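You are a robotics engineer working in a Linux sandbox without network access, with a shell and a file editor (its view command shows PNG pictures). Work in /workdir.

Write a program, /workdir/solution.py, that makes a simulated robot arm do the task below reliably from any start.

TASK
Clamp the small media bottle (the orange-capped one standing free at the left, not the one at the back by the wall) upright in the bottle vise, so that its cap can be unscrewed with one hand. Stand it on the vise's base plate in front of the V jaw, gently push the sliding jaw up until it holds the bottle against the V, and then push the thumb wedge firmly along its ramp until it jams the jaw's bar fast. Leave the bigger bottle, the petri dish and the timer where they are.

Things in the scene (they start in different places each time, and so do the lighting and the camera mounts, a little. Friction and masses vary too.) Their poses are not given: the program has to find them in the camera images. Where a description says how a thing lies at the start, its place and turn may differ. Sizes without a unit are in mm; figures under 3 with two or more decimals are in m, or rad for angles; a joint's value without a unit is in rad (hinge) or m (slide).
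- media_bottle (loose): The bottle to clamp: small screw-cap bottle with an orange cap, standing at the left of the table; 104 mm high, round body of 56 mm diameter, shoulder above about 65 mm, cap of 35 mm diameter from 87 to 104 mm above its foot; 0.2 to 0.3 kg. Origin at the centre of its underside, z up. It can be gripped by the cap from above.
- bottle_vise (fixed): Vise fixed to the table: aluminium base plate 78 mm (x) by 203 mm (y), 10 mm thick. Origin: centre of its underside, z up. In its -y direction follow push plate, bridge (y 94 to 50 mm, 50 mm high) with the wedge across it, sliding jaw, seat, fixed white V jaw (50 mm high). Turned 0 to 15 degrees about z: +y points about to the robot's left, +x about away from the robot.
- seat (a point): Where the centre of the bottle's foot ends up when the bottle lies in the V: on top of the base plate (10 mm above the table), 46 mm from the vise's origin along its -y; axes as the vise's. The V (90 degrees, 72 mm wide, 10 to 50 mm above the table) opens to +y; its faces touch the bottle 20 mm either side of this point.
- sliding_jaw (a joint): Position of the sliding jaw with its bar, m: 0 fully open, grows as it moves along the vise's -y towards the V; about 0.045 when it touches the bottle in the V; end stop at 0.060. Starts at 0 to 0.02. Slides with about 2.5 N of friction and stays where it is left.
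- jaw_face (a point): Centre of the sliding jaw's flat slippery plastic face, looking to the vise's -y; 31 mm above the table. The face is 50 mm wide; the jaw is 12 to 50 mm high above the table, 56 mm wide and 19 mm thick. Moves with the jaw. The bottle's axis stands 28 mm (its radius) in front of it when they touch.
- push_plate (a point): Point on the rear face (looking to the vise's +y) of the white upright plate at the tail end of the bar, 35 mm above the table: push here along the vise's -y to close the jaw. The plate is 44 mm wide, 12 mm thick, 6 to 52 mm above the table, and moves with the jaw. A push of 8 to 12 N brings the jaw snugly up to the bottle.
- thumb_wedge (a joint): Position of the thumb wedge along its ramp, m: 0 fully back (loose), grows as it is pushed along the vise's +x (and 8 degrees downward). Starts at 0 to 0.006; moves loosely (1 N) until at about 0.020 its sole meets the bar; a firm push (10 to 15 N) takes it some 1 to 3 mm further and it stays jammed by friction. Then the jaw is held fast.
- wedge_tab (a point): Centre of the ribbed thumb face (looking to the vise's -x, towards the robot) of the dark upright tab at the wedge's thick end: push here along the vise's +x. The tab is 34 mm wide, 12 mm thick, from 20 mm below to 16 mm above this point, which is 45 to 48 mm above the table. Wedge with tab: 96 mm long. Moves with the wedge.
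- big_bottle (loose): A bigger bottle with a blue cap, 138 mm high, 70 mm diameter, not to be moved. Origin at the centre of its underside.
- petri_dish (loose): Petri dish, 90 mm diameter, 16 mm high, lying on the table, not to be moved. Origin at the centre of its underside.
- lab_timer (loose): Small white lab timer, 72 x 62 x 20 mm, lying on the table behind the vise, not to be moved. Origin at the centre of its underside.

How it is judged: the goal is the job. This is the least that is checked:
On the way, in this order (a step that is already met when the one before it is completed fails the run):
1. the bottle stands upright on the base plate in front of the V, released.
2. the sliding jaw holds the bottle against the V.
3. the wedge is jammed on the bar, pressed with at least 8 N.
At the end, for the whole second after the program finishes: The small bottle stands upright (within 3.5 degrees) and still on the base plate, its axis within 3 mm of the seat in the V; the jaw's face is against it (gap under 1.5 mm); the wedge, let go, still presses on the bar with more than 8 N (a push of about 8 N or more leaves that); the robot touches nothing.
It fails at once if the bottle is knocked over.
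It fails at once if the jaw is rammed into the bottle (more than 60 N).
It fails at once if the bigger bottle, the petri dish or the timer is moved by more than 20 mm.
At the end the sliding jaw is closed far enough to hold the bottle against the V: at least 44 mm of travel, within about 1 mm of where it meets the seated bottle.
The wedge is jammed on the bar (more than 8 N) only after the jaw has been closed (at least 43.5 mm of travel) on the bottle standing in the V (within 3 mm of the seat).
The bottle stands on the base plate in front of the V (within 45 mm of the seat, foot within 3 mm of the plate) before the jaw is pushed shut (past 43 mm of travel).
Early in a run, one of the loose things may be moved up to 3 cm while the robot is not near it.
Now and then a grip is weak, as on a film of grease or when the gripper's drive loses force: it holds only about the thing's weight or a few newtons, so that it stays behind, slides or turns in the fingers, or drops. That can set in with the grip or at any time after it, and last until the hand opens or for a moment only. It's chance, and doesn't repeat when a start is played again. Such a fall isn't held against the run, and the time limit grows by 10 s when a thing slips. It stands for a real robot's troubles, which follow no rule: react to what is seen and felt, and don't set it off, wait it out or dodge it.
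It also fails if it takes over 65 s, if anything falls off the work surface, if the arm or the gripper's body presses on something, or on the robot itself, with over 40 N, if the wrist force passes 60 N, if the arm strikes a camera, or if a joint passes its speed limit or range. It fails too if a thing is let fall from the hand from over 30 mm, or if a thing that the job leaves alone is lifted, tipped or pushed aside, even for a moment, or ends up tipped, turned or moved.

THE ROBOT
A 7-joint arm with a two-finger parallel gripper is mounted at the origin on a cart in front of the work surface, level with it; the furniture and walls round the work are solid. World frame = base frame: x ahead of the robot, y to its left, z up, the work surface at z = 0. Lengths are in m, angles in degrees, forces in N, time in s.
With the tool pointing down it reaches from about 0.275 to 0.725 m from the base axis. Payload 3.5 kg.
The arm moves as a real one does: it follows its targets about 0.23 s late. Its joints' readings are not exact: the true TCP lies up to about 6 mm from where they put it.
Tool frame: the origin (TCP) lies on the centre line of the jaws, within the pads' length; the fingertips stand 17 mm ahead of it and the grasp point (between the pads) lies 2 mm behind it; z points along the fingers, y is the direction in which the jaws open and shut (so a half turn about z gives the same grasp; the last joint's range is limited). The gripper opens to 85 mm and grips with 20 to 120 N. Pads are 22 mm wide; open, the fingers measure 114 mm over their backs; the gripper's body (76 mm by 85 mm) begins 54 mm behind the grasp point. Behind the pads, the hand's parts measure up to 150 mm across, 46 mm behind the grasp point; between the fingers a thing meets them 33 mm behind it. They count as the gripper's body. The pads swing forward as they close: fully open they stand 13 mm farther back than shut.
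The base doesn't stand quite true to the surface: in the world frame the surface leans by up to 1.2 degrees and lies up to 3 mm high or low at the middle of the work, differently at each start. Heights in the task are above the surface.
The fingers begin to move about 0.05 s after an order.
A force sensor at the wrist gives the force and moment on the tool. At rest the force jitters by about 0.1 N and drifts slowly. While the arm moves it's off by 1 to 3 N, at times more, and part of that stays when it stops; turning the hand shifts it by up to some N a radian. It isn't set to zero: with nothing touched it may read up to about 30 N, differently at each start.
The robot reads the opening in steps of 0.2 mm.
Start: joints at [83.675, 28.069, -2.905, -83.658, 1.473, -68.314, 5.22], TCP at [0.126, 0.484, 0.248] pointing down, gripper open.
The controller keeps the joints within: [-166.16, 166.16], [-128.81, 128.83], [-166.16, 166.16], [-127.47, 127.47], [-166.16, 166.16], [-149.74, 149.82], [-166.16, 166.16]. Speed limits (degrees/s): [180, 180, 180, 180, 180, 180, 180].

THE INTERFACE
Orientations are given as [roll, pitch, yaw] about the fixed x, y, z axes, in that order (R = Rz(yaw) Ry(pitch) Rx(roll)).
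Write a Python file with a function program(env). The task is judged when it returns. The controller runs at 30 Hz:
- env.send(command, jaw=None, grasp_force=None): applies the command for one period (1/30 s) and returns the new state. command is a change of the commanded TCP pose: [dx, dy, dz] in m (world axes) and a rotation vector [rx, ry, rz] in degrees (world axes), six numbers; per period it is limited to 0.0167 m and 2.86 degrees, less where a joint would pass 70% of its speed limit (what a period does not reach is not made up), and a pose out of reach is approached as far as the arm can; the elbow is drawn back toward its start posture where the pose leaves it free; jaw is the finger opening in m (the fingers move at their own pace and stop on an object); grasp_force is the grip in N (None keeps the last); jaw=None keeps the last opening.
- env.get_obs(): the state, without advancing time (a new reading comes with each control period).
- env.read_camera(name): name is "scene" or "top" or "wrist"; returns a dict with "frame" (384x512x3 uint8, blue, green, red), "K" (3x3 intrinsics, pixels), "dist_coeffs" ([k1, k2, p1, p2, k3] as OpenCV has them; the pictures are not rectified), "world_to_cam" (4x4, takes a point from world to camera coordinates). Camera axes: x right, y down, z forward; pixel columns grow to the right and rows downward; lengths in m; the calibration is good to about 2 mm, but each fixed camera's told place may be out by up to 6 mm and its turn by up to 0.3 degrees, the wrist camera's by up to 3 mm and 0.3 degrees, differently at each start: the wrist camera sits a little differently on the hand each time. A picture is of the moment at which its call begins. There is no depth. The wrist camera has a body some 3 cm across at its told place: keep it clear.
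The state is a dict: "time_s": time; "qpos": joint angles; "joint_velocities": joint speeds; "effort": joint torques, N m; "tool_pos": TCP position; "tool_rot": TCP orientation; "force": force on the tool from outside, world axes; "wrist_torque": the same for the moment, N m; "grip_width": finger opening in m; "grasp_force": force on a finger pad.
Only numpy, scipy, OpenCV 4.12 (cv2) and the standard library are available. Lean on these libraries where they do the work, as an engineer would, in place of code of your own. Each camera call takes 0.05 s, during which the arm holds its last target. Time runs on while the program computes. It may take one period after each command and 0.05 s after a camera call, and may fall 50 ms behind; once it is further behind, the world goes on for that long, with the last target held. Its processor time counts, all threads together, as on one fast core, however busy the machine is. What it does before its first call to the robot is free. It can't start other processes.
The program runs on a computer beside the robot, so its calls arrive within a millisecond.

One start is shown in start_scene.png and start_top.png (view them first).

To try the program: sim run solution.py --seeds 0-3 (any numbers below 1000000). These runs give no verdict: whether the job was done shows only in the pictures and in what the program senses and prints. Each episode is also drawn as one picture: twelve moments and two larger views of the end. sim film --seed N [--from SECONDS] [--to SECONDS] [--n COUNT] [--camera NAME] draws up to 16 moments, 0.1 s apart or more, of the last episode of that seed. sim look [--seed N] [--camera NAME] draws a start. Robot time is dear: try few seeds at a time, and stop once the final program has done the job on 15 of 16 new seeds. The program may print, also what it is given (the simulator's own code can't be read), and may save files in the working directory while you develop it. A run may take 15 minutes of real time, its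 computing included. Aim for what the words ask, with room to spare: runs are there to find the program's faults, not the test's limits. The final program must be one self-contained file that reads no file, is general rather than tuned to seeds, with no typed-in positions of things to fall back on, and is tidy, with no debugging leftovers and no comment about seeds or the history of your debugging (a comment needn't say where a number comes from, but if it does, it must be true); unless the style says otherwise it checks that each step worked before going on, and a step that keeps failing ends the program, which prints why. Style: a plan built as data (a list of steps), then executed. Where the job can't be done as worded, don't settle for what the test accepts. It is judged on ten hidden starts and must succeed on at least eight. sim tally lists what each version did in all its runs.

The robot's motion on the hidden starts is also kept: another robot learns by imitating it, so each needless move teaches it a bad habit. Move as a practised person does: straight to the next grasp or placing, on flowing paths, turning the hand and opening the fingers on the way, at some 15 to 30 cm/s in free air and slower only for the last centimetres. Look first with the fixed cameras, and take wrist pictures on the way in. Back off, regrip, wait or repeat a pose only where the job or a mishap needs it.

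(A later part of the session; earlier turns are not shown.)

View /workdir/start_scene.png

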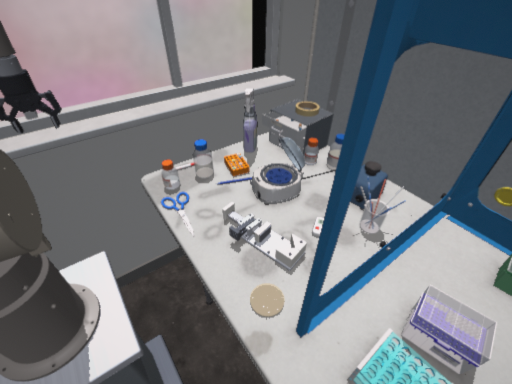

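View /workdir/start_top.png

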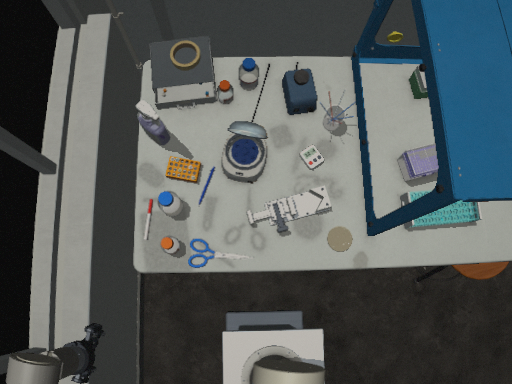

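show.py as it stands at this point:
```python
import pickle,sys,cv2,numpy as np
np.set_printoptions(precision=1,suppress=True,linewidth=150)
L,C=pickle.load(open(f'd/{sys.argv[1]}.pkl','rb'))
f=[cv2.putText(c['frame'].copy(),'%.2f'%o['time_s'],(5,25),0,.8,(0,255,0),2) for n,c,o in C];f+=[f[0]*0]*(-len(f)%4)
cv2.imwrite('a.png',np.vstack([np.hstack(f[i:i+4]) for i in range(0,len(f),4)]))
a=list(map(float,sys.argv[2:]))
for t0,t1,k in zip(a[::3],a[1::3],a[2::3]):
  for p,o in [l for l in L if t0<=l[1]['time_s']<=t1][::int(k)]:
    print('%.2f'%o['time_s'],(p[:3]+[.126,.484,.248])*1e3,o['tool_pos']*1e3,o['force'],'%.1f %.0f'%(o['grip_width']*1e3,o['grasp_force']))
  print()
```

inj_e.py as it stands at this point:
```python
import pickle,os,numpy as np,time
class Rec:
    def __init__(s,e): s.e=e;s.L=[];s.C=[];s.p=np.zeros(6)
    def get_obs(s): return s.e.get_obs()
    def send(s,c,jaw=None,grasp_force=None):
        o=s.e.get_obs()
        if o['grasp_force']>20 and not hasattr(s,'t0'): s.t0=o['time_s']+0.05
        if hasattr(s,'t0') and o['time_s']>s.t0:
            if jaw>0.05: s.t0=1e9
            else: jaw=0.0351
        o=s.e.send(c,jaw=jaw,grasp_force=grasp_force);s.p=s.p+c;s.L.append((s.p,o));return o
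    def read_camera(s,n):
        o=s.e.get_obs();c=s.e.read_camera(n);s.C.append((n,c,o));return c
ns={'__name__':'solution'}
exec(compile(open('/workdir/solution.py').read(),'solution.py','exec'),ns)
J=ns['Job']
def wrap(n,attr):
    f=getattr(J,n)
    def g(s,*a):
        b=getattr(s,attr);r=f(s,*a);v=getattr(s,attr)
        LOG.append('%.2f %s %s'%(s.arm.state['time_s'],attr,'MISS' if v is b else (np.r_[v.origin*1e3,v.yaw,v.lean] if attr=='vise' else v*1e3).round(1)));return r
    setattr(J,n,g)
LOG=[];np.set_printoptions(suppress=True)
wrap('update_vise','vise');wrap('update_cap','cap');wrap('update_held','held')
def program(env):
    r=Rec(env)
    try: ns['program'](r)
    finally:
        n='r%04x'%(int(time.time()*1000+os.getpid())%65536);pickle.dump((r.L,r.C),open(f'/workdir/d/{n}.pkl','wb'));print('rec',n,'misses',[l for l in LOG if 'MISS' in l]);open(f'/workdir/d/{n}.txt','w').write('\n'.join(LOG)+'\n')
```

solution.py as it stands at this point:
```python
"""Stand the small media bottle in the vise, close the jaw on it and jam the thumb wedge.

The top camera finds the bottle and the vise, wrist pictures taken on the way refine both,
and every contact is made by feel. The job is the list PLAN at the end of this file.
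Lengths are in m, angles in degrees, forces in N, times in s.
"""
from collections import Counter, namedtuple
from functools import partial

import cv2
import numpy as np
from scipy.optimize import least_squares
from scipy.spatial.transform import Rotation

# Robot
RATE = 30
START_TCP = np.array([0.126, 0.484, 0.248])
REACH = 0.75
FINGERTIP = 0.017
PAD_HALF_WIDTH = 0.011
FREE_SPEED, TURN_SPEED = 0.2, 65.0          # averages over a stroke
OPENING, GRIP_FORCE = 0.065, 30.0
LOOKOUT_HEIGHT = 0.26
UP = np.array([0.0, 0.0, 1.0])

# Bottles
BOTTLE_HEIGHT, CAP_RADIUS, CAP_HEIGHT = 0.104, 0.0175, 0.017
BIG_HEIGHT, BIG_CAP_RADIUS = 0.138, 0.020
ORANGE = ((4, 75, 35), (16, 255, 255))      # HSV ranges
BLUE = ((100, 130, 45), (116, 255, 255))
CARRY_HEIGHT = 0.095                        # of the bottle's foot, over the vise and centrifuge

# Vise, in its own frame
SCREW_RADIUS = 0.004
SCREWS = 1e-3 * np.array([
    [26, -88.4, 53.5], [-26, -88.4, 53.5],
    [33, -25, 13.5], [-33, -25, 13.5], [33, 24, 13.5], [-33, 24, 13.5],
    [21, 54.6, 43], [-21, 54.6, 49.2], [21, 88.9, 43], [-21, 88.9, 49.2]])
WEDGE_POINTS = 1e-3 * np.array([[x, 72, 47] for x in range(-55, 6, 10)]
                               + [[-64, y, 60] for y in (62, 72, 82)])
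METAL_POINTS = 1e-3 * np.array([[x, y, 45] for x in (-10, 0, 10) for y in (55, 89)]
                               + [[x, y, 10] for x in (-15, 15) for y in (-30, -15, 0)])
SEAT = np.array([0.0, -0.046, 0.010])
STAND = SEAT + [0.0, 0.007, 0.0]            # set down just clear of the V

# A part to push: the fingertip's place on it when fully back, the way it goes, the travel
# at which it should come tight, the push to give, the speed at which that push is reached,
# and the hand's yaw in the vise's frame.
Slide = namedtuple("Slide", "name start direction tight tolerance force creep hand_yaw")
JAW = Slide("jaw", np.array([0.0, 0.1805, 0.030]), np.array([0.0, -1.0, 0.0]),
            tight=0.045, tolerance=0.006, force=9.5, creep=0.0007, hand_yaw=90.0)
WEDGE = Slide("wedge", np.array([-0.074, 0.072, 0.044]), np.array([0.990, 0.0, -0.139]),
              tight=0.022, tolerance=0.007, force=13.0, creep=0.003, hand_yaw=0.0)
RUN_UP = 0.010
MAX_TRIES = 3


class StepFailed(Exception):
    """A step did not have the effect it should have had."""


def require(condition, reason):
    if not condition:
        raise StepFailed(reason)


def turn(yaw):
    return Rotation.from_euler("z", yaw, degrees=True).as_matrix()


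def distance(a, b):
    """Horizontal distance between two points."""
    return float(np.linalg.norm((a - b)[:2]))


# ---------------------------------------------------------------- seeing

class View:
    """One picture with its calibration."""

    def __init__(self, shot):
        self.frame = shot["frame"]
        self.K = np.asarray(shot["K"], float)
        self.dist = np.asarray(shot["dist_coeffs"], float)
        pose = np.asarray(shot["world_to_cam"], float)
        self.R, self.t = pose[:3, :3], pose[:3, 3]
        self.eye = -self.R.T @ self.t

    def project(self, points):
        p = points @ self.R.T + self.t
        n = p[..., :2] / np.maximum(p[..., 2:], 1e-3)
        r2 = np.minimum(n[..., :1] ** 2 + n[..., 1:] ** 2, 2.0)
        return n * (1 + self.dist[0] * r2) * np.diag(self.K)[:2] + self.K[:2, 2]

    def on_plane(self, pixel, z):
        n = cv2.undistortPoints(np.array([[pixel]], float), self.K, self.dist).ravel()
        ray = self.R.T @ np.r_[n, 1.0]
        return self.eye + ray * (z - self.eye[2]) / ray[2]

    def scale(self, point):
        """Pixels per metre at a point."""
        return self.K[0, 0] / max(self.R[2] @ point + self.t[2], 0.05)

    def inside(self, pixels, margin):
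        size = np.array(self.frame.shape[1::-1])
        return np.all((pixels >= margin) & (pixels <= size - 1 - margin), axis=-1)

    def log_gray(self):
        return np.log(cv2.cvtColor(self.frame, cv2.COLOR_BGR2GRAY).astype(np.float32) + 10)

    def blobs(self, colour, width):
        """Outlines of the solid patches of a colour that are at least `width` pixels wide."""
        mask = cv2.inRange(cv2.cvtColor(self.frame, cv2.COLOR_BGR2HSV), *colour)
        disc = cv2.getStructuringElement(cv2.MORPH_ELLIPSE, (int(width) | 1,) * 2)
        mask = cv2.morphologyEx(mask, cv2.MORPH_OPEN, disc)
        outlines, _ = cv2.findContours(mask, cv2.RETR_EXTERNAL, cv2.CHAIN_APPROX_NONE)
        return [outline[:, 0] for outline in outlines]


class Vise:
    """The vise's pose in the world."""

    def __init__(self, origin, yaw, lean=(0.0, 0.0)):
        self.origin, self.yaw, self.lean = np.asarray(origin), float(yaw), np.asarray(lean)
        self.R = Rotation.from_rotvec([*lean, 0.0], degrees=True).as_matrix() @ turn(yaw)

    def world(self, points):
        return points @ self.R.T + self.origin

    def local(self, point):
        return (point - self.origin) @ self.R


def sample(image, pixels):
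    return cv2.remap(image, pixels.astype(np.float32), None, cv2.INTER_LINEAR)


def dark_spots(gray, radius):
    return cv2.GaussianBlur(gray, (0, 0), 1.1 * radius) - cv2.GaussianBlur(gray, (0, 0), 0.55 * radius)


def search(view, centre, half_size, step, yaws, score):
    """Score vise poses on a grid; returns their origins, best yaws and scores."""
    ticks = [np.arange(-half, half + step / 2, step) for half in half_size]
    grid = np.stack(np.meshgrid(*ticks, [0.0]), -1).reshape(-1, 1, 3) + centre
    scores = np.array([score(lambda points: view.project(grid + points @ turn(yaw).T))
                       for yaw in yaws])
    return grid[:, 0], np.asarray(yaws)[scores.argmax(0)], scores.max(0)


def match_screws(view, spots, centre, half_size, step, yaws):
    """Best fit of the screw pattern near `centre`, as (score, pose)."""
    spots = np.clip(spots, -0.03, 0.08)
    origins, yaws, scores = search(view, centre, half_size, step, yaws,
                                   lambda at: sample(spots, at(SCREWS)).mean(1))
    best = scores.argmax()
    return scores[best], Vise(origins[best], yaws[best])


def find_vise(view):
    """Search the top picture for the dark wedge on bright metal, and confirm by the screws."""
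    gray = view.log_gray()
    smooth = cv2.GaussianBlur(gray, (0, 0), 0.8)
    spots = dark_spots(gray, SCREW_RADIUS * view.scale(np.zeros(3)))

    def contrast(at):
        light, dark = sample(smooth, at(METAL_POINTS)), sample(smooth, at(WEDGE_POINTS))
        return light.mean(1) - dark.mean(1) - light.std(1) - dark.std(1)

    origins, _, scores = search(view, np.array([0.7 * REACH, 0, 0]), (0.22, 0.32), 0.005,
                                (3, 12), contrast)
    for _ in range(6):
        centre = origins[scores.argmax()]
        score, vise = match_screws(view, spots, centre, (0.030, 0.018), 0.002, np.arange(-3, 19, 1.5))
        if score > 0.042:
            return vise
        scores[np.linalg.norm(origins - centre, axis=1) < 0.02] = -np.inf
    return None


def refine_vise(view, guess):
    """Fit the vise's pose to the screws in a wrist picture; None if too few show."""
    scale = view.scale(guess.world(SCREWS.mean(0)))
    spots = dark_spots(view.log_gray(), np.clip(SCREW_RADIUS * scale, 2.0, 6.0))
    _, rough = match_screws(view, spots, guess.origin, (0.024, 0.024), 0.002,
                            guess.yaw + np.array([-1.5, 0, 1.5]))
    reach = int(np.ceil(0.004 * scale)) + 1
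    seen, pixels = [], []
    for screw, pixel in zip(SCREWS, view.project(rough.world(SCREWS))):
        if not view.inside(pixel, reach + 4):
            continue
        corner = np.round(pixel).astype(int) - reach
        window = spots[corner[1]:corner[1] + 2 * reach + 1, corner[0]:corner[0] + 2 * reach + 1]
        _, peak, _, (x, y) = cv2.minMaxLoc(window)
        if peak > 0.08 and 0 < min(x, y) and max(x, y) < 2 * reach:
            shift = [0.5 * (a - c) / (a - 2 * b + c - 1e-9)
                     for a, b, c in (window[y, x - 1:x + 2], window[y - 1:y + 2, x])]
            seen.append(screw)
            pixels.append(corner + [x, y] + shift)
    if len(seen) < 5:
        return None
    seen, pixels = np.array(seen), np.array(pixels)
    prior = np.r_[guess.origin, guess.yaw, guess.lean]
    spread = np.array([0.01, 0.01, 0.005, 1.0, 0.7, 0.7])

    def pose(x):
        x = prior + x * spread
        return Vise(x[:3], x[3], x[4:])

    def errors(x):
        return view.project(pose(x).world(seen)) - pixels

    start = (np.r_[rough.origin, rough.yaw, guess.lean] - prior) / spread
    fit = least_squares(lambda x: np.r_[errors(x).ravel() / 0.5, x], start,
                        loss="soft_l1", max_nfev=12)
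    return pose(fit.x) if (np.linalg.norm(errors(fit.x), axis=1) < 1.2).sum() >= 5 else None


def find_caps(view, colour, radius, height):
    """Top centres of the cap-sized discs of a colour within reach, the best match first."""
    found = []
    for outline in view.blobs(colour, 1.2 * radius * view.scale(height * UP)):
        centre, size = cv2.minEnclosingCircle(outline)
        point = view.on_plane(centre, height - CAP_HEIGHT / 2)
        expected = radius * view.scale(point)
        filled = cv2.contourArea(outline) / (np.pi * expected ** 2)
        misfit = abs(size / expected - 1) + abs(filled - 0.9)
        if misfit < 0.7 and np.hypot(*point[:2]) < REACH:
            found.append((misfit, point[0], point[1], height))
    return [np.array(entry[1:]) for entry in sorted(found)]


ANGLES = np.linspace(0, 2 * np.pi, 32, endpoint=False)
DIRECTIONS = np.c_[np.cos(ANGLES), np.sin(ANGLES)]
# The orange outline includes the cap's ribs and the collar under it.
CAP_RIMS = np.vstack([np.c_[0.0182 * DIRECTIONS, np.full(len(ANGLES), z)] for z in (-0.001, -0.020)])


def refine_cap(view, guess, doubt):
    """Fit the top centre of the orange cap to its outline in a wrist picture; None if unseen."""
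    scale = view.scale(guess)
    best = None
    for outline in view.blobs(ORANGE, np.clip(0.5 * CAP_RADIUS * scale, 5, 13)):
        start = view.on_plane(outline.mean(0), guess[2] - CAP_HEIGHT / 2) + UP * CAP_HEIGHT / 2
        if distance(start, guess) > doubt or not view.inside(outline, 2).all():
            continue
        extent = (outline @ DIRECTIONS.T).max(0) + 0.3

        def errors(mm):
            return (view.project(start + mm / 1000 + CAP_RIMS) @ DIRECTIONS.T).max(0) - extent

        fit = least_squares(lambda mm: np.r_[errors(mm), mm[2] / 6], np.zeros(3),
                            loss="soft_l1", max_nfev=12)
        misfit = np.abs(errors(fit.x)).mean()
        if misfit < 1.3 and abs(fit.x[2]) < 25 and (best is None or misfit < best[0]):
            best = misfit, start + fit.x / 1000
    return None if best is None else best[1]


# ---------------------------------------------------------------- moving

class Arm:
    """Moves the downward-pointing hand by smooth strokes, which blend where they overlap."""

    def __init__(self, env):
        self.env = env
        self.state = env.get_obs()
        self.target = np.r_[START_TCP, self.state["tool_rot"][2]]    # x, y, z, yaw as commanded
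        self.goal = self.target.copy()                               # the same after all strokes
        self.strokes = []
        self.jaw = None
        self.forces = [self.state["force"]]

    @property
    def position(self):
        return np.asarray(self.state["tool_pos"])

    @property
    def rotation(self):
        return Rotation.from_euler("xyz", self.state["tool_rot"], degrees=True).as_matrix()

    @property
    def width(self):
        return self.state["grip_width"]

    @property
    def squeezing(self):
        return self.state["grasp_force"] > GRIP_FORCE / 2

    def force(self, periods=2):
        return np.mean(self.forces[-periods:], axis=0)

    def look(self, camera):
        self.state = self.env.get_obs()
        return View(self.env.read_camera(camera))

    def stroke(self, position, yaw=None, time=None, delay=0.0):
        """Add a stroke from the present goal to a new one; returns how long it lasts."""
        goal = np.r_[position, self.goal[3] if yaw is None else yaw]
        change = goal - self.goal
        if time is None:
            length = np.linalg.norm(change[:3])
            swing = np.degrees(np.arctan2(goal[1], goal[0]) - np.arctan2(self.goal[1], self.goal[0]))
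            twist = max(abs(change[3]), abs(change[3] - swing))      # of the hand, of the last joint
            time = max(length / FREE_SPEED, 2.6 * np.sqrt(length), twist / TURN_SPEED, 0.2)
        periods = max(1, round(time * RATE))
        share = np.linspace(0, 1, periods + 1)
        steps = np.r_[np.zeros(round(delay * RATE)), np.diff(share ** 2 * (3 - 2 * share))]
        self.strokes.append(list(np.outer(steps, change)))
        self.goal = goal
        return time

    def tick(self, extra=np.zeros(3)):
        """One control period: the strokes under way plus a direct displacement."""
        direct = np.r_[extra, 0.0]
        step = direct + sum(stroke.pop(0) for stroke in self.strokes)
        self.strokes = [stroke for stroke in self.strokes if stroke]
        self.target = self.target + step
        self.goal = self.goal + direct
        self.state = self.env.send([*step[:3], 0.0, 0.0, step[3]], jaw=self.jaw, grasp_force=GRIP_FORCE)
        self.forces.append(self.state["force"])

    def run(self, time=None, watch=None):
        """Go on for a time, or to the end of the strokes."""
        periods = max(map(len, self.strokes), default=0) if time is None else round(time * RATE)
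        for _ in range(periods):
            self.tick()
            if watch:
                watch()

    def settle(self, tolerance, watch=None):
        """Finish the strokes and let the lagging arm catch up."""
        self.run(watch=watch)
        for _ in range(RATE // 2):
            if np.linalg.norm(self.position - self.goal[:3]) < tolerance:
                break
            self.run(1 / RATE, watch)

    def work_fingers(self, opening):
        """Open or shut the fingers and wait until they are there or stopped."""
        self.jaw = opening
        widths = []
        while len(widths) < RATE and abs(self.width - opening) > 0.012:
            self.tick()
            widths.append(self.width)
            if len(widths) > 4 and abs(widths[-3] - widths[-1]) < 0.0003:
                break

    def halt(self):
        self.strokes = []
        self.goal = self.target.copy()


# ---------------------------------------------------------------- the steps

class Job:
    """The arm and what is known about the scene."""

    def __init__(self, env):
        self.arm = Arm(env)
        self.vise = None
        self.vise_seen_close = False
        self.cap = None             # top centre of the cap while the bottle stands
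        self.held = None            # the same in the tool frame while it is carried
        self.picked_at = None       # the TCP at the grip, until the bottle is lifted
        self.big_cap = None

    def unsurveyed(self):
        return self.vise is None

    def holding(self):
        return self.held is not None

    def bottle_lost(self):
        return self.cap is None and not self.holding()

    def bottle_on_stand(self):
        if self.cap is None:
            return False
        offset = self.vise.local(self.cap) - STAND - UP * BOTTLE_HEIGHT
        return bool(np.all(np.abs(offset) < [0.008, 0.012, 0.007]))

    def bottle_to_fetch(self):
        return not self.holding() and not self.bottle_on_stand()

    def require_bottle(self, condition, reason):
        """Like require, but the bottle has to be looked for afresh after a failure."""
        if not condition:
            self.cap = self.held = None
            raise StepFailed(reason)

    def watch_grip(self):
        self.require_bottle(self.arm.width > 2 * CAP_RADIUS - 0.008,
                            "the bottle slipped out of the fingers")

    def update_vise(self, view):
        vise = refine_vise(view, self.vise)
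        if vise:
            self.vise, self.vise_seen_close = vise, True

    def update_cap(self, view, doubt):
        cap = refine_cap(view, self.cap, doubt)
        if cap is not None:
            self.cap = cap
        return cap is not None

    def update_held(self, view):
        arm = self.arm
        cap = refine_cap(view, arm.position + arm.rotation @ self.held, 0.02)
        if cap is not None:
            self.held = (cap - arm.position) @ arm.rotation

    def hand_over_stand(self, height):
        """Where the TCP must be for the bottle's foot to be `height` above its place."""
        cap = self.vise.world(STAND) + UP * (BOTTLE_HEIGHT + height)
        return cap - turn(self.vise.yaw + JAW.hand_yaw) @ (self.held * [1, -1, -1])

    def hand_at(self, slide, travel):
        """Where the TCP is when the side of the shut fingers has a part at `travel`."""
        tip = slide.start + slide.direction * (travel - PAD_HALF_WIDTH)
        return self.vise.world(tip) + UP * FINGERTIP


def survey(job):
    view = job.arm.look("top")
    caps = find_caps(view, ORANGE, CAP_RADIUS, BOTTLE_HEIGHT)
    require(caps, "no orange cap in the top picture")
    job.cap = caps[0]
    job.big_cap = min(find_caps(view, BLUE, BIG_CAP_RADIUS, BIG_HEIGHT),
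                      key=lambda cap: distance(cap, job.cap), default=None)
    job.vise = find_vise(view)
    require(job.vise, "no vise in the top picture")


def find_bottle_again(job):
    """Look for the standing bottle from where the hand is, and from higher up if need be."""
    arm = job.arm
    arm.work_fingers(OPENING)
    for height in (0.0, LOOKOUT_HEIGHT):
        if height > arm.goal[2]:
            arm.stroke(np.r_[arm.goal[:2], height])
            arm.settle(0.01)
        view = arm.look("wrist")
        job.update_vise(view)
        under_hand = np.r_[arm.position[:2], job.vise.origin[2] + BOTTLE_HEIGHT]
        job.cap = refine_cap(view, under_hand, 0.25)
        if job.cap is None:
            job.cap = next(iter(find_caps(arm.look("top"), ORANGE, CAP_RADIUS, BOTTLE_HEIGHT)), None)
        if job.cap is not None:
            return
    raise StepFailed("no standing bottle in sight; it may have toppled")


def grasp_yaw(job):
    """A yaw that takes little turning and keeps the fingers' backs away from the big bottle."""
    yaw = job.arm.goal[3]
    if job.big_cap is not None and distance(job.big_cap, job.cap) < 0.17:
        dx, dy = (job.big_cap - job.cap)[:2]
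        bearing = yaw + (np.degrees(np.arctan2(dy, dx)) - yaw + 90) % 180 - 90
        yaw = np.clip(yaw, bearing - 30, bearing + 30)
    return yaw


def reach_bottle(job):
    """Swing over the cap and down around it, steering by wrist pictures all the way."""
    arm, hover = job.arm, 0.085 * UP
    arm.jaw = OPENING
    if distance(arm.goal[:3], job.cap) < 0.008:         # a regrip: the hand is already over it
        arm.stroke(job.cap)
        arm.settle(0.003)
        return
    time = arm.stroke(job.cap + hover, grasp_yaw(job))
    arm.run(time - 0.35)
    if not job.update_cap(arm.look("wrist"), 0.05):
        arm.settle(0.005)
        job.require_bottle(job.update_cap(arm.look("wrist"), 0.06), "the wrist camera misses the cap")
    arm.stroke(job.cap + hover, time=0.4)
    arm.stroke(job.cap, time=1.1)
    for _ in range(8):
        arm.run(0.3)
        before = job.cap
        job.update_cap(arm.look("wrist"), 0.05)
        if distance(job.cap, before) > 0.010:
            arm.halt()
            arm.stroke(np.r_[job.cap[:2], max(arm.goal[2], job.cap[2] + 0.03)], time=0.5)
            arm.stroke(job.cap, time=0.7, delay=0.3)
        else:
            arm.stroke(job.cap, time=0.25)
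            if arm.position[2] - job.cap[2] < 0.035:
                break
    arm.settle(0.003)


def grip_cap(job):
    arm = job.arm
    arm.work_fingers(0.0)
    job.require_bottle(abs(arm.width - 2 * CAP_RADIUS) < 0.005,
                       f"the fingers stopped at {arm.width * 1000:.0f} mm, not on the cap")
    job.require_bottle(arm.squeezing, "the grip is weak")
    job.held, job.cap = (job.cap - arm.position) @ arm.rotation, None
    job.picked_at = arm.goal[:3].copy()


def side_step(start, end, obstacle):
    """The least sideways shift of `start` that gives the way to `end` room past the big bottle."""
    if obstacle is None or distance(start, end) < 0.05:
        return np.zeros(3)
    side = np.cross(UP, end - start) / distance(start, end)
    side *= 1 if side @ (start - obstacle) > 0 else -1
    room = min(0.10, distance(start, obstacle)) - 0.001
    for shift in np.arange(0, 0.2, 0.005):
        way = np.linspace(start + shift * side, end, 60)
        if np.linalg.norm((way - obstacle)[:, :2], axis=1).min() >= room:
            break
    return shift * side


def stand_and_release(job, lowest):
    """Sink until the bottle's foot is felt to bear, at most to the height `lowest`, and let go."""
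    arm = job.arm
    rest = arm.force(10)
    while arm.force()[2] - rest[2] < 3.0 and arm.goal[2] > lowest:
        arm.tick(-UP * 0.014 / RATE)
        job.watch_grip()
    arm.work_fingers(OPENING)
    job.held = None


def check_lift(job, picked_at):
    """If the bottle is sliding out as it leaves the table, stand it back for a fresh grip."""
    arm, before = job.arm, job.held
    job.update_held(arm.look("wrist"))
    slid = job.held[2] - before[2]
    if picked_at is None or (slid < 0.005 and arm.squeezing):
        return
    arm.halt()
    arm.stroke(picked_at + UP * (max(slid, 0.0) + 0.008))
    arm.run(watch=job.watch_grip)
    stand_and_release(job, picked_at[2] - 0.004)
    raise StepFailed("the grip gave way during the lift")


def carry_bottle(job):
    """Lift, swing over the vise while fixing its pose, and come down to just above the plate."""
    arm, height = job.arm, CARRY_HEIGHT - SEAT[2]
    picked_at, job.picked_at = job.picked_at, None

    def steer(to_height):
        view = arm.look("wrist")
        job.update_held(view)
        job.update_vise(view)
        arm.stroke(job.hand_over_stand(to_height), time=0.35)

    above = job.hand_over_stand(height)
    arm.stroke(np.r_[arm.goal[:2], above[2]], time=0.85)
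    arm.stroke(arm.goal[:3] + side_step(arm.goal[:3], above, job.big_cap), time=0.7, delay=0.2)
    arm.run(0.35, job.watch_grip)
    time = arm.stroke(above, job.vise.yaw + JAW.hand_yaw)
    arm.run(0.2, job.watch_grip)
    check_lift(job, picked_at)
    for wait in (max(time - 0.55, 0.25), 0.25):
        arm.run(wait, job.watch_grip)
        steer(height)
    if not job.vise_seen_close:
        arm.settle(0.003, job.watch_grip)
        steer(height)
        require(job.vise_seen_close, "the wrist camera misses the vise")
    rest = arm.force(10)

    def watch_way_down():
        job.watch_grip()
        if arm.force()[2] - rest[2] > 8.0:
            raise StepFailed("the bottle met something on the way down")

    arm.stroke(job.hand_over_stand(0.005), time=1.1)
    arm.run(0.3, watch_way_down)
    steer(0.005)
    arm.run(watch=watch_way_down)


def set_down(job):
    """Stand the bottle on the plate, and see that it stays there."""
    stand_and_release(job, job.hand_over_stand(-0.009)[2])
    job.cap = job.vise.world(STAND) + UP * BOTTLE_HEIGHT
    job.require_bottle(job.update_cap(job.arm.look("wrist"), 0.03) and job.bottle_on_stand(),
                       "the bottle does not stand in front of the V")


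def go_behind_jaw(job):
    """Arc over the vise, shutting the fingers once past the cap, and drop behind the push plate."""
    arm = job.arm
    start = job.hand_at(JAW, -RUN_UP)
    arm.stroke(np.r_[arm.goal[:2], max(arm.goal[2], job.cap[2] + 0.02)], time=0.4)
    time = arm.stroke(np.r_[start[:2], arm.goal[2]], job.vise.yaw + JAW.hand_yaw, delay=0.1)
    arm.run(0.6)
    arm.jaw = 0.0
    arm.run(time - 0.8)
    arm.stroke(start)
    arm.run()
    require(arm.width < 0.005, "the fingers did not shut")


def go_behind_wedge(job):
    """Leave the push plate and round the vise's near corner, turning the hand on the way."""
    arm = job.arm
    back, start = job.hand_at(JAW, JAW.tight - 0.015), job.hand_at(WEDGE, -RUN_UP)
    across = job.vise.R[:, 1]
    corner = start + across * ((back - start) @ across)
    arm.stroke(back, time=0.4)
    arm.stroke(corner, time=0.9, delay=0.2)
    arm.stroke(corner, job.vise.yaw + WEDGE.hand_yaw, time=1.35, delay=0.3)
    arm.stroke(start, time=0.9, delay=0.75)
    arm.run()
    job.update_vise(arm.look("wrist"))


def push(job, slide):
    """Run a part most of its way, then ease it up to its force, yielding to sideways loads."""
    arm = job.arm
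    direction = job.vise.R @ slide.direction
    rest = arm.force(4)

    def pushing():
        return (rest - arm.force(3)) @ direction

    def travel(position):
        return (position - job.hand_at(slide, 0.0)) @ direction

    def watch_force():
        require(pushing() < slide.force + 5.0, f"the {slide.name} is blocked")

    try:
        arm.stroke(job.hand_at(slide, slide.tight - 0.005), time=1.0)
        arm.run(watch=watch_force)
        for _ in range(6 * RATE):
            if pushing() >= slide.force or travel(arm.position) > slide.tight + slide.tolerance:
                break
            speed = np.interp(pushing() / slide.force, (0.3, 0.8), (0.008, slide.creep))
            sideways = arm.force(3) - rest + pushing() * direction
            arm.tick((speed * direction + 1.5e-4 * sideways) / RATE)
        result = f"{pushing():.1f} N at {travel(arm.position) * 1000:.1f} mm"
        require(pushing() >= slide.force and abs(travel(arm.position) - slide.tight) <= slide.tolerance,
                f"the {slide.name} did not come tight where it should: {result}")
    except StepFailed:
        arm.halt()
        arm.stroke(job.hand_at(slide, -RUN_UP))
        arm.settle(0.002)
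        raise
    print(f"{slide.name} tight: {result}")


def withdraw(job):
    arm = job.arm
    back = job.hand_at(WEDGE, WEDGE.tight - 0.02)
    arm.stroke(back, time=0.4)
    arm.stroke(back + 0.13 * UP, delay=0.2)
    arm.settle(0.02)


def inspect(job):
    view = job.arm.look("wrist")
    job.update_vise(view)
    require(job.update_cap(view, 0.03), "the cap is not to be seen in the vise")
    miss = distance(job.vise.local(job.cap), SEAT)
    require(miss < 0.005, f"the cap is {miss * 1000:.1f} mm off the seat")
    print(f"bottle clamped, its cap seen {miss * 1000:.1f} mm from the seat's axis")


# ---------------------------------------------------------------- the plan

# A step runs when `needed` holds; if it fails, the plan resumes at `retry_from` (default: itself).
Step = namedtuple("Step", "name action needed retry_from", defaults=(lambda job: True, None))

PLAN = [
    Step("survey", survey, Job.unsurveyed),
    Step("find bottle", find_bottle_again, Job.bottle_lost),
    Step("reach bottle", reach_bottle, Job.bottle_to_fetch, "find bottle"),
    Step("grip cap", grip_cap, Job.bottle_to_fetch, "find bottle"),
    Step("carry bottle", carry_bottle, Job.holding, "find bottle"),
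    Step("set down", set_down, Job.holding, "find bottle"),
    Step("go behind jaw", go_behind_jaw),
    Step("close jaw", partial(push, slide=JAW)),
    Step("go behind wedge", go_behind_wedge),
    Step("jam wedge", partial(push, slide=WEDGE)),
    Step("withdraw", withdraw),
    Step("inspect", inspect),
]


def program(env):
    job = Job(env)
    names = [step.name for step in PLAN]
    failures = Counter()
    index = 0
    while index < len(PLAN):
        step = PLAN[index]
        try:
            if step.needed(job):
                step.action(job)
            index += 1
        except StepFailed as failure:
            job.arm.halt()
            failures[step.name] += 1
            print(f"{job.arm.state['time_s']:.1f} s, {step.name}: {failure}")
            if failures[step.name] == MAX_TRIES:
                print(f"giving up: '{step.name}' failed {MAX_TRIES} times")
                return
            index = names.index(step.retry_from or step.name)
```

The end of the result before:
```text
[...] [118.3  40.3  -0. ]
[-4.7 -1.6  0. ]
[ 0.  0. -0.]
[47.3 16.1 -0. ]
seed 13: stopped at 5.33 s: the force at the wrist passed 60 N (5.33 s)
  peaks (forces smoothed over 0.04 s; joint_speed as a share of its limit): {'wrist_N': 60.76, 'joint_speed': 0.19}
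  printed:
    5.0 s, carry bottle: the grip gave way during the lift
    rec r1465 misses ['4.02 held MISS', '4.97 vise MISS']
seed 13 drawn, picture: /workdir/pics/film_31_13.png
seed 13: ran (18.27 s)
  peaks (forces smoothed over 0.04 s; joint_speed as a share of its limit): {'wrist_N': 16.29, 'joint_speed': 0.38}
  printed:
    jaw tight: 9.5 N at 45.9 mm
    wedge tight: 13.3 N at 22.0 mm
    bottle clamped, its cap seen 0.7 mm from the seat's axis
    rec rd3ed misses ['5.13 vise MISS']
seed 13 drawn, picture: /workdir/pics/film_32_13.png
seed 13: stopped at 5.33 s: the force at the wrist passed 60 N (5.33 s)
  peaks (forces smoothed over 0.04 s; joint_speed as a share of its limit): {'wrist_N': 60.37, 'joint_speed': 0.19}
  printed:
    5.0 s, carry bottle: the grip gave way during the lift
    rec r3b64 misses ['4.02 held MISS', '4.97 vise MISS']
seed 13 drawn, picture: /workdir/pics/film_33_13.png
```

```bash
cd /workdir; python3 show.py r1465 3.2 5.4 2; cat d/r1465.txt
```

View /workdir/a.png

```text
3.22 [476.5 263.4 106. ] [477.1 263.2 107.5] [-3.6 42.4 11.6] 59.1 0
3.28 [476.5 263.4 106. ] [477.2 263.2 107.1] [-3.6 42.4 11.7] 49.5 0
3.35 [476.5 263.4 106. ] [477.  263.3 106.6] [-5.  43.3 13.1] 39.3 1
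3.42 [476.5 263.4 106. ] [477.2 263.4 106.6] [-3.8 42.8 14.2] 33.9 30
3.48 [476.5 263.4 106. ] [477.2 263.3 106.6] [-6.4 43.2 23.7] 33.9 30
3.55 [476.5 263.4 107.5] [477.3 263.3 106.4] [-4.8 43.5 21.3] 34.7 8
3.62 [476.5 263.4 111.9] [476.8 263.2 105.3] [-2.9 42.9 13.2] 35.0 1
3.68 [476.5 263.4 118.6] [476.7 263.  105.4] [-3.4 42.5  9.7] 35.0 1
3.75 [476.5 263.4 127.1] [476.3 262.7 107.4] [-3.6 43.4 10.1] 35.0 1
3.82 [476.5 263.4 136.9] [475.3 261.8 111.5] [-3.9 42.2 10.7] 35.0 0
3.88 [477.  261.8 147.4] [475.5 261.7 117.9] [-3.7 41.9 10.4] 35.0 0
3.95 [478.2 257.3 158.2] [476.3 262.3 126.5] [-4.2 42.7 11.9] 35.0 0
4.02 [480.2 250.1 168.7] [477.  262.5 135.9] [-3.9 42.7 11.2] 35.0 0
4.13 [480.1 250.5 167. ] [478.9 257.9 153.3] [-3.6 42.3 11.6] 35.0 0
4.20 [479.8 251.6 162.4] [480.8 254.2 161.3] [-3.7 42.3 12.4] 35.0 0
4.27 [479.4 253.3 155.8] [481.5 252.3 164.7] [-3.3 41.8 12.8] 35.0 0
4.33 [478.8 255.2 147.8] [481.4 252.2 164.4] [-3.5 42.3 12. ] 35.0 0
4.40 [478.2 257.3 139.2] [481.5 253.2 162.4] [-3.6 42.2 12.8] 35.0 0
4.47 [477.7 259.3 130.8] [481.5 253.9 157. ] [-3.8 41.8 12.7] 35.0 0
4.53 [477.2 261.1 123.3] [480.4 254.5 149.2] [-3.6 42.1 12. ] 35.0 0
4.60 [476.8 262.5 117.6] [479.2 256.2 140.9] [-3.9 42.  12. ] 35.0 0
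4.67 [476.6 263.3 114.4] [478.3 258.2 132.9] [-3.8 42.5 11.1] 35.0 0
4.73 [476.5 263.4 113.5] [477.5 259.9 126.1] [-3.9 41.8 11.1] 35.0 0
4.80 [476.5 263.4 113. ] [478.  261.  123.3] [-12.6  40.5  52.6] 35.2 20
4.87 [476.5 263.4 113. ] [479.7 261.3 122.4] [-8.7 36.9 64.8] 41.0 27
4.93 [476.5 263.4 113. ] [481.5 261.6 121.2] [-5.3 37.7 55.5] 50.8 22
5.05 [476.4 263.7 112.7] [480.3 263.7 118.1] [-6.5 41.9 52.4] 64.9 20
5.12 [475.9 265.8 110.6] [480.4 264.1 118. ] [-6.  41.8 52.3] 65.1 20
5.18 [475.3 267.8 108.5] [480.7 264.3 117.9] [-6.2 42.  55. ] 65.1 21
5.25 [475.2 268.2 108.2] [481.2 265.1 117.7] [-7.5 42.  63.9] 65.1 26
5.32 [475.2 268.2 108.2] [481.3 266.9 117.3] [-8.8 42.7 75.3] 65.1 31

1.65 cap [477.3 265.3 109.2]
2.00 cap [477.3 263.7 106.9]
2.35 cap [476.9 263.8 106.9]
2.70 cap [476.5 263.4 106. ]
4.02 held MISS
4.97 vise MISS
```

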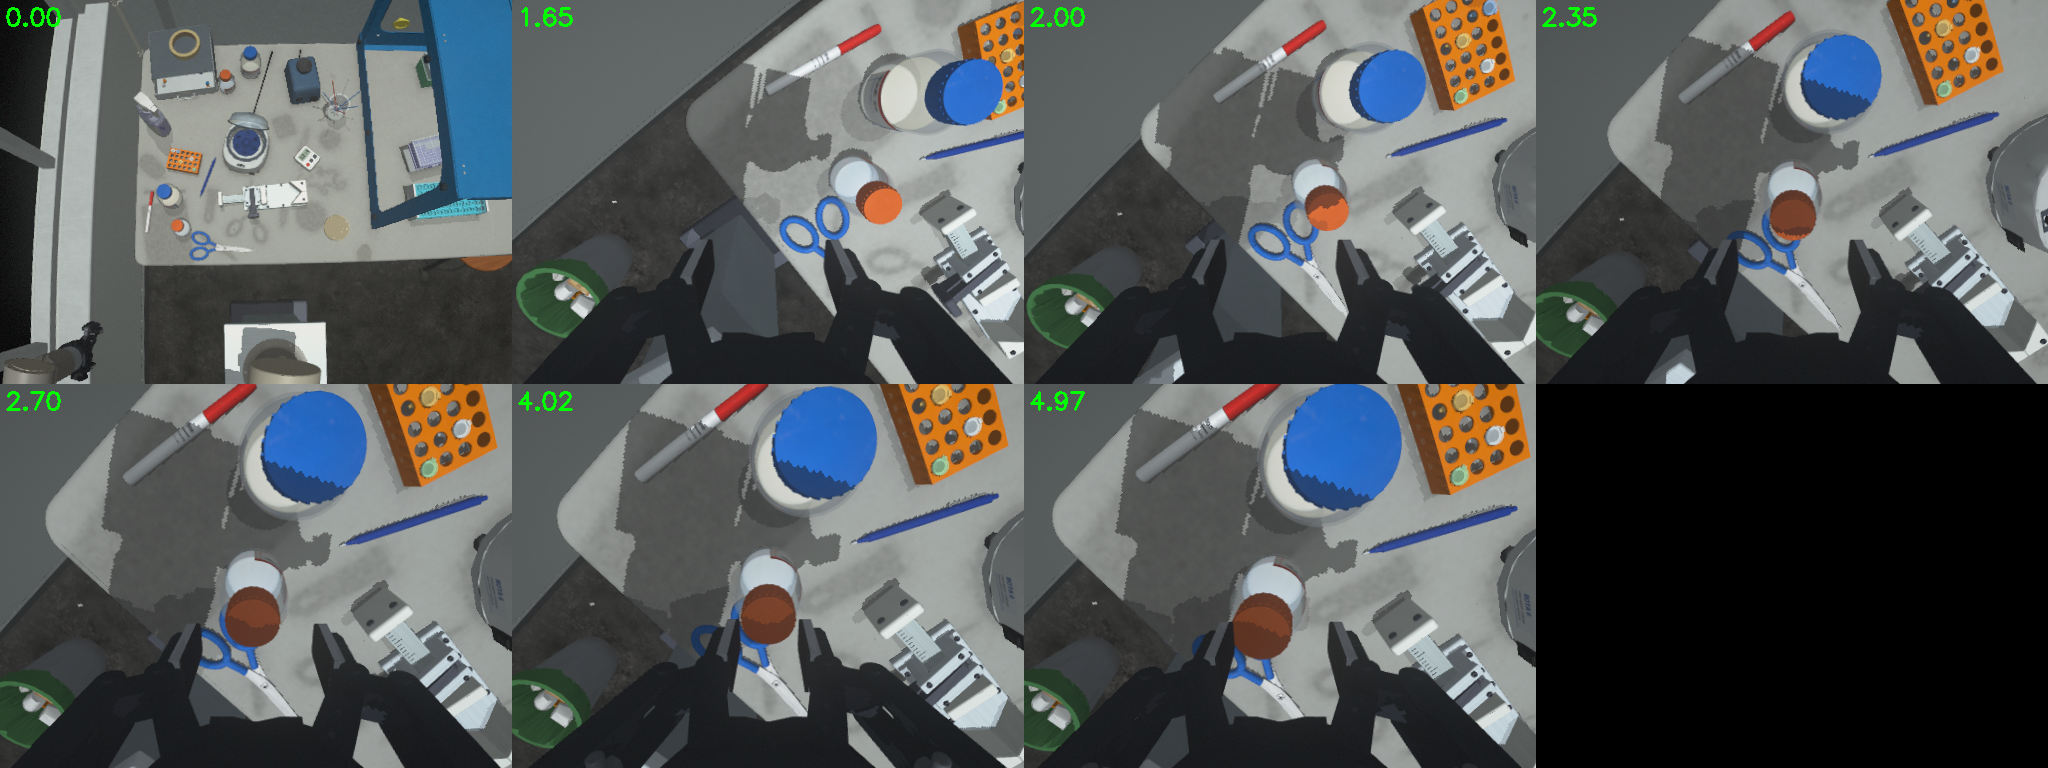

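```bash
cd /workdir; python3 - <<'E'
s=open('solution.py').read()
def rep(a,b):
    global s
    assert a in s,a
    s=s.replace(a,b)
rep('''    def update_held(self, view):
        arm = self.arm
''','''    def update_held(self, view):
        """Follow the cap in the fingers; it is gone if neither felt nor seen between the pads."""
        arm = self.arm
''')
rep('''            self.held = (cap - arm.position) @ arm.rotation
''','''            self.held = (cap - arm.position) @ arm.rotation
        between_pads = cap is not None and self.held[2] < FINGERTIP - 0.004
        self.require_bottle(arm.squeezing or between_pads, "the bottle is no longer in the fingers")
''')
a=s.index('    slid = job.held[2] - before[2]');b=s.index('    stand_and_release(job, picked_at')
s=s[:a]+'''    if picked_at is None or (job.held[2] - before[2] < 0.005 and arm.squeezing):
        return
    arm.halt()
    arm.run(0.25, job.watch_grip)
    job.update_held(arm.look("wrist"))
    arm.stroke(picked_at + UP * (max(job.held[2] - before[2], 0.0) + 0.008))
    arm.run(watch=job.watch_grip)
'''+s[b:]
open('solution.py','w').write(s)
d=open('inj_e.py').read()
open('inj_h.py','w').write(d.replace("+0.05\n","+0.3\n").replace("jaw=0.0351","jaw=0.0349"))
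E
cat > t6.py <<'E'
from solution import *
import pickle
np.set_printoptions(precision=1,suppress=True,linewidth=170)
L,C=pickle.load(open('d/rb78c.pkl','rb'));g=find_vise(View(C[0][1]))
for n,c,o in C[1:]:
    r=refine_vise(View(c),g);print(round(o['time_s'],2),o['tool_pos']*1e3,r and np.r_[r.origin*1e3,r.yaw,r.lean])
E
python3 t6.py; for n in e h; do sim run inj_$n.py --seeds 13 | grep -v '^1 run'; done
```

```text
1.7 [394.2 330.1 202.2] [561.7 -12.9  -1.2   3.1   0.3  -0.9]
2.05 [447.6 295.8 190.9] [560.9 -11.2  -0.2   3.4   0.6  -0.2]
2.4 [477.  268.  170.1] None
2.75 [477.7 264.5 134.9] [564.3 -18.5  -5.5   3.9  -0.   -1.9]
5.13 [539.8  41.4 202.6] None
5.45 [555.3 -19.3 202. ] [561.6  -9.6   3.6   3.5   0.5   0.2]
5.8 [559.6 -45.6 198.3] [561.6 -10.1   2.6   3.5   0.3   0.2]
7.58 [561.9 -49.5 111.5] [561.3 -10.2   1.5   3.5   0.9   0.1]
13.53 [462.5  71.7  70. ] [559.6 -13.    3.2   3.5   0.3   0.2]
16.92 [473.2  53.  176.8] [560.1 -13.4   2.9   3.4   0.3   0.1]
seed 13: ran (20.97 s)
  peaks (forces smoothed over 0.04 s; joint_speed as a share of its limit): {'wrist_N': 15.31, 'joint_speed': 0.37}
  printed:
    4.0 s, carry bottle: the bottle is no longer in the fingers
    jaw tight: 9.5 N at 45.7 mm
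    wedge tight: 13.5 N at 21.9 mm
    bottle clamped, its cap seen 0.7 mm from the seat's axis
    rec r5dc7 misses ['7.87 vise MISS']
seed 13 drawn, picture: /workdir/pics/film_34_13.png
seed 13: ran (21.52 s)
  peaks (forces smoothed over 0.04 s; joint_speed as a share of its limit): {'wrist_N': 16.29, 'joint_speed': 0.38}
  printed:
    6.0 s, carry bottle: the grip gave way during the lift
    jaw tight: 9.6 N at 45.8 mm
    wedge tight: 13.1 N at 21.7 mm
    bottle clamped, its cap seen 0.8 mm from the seat's axis
    rec r1dee misses ['6.02 vise MISS']
seed 13 drawn, picture: /workdir/pics/film_35_13.png
```

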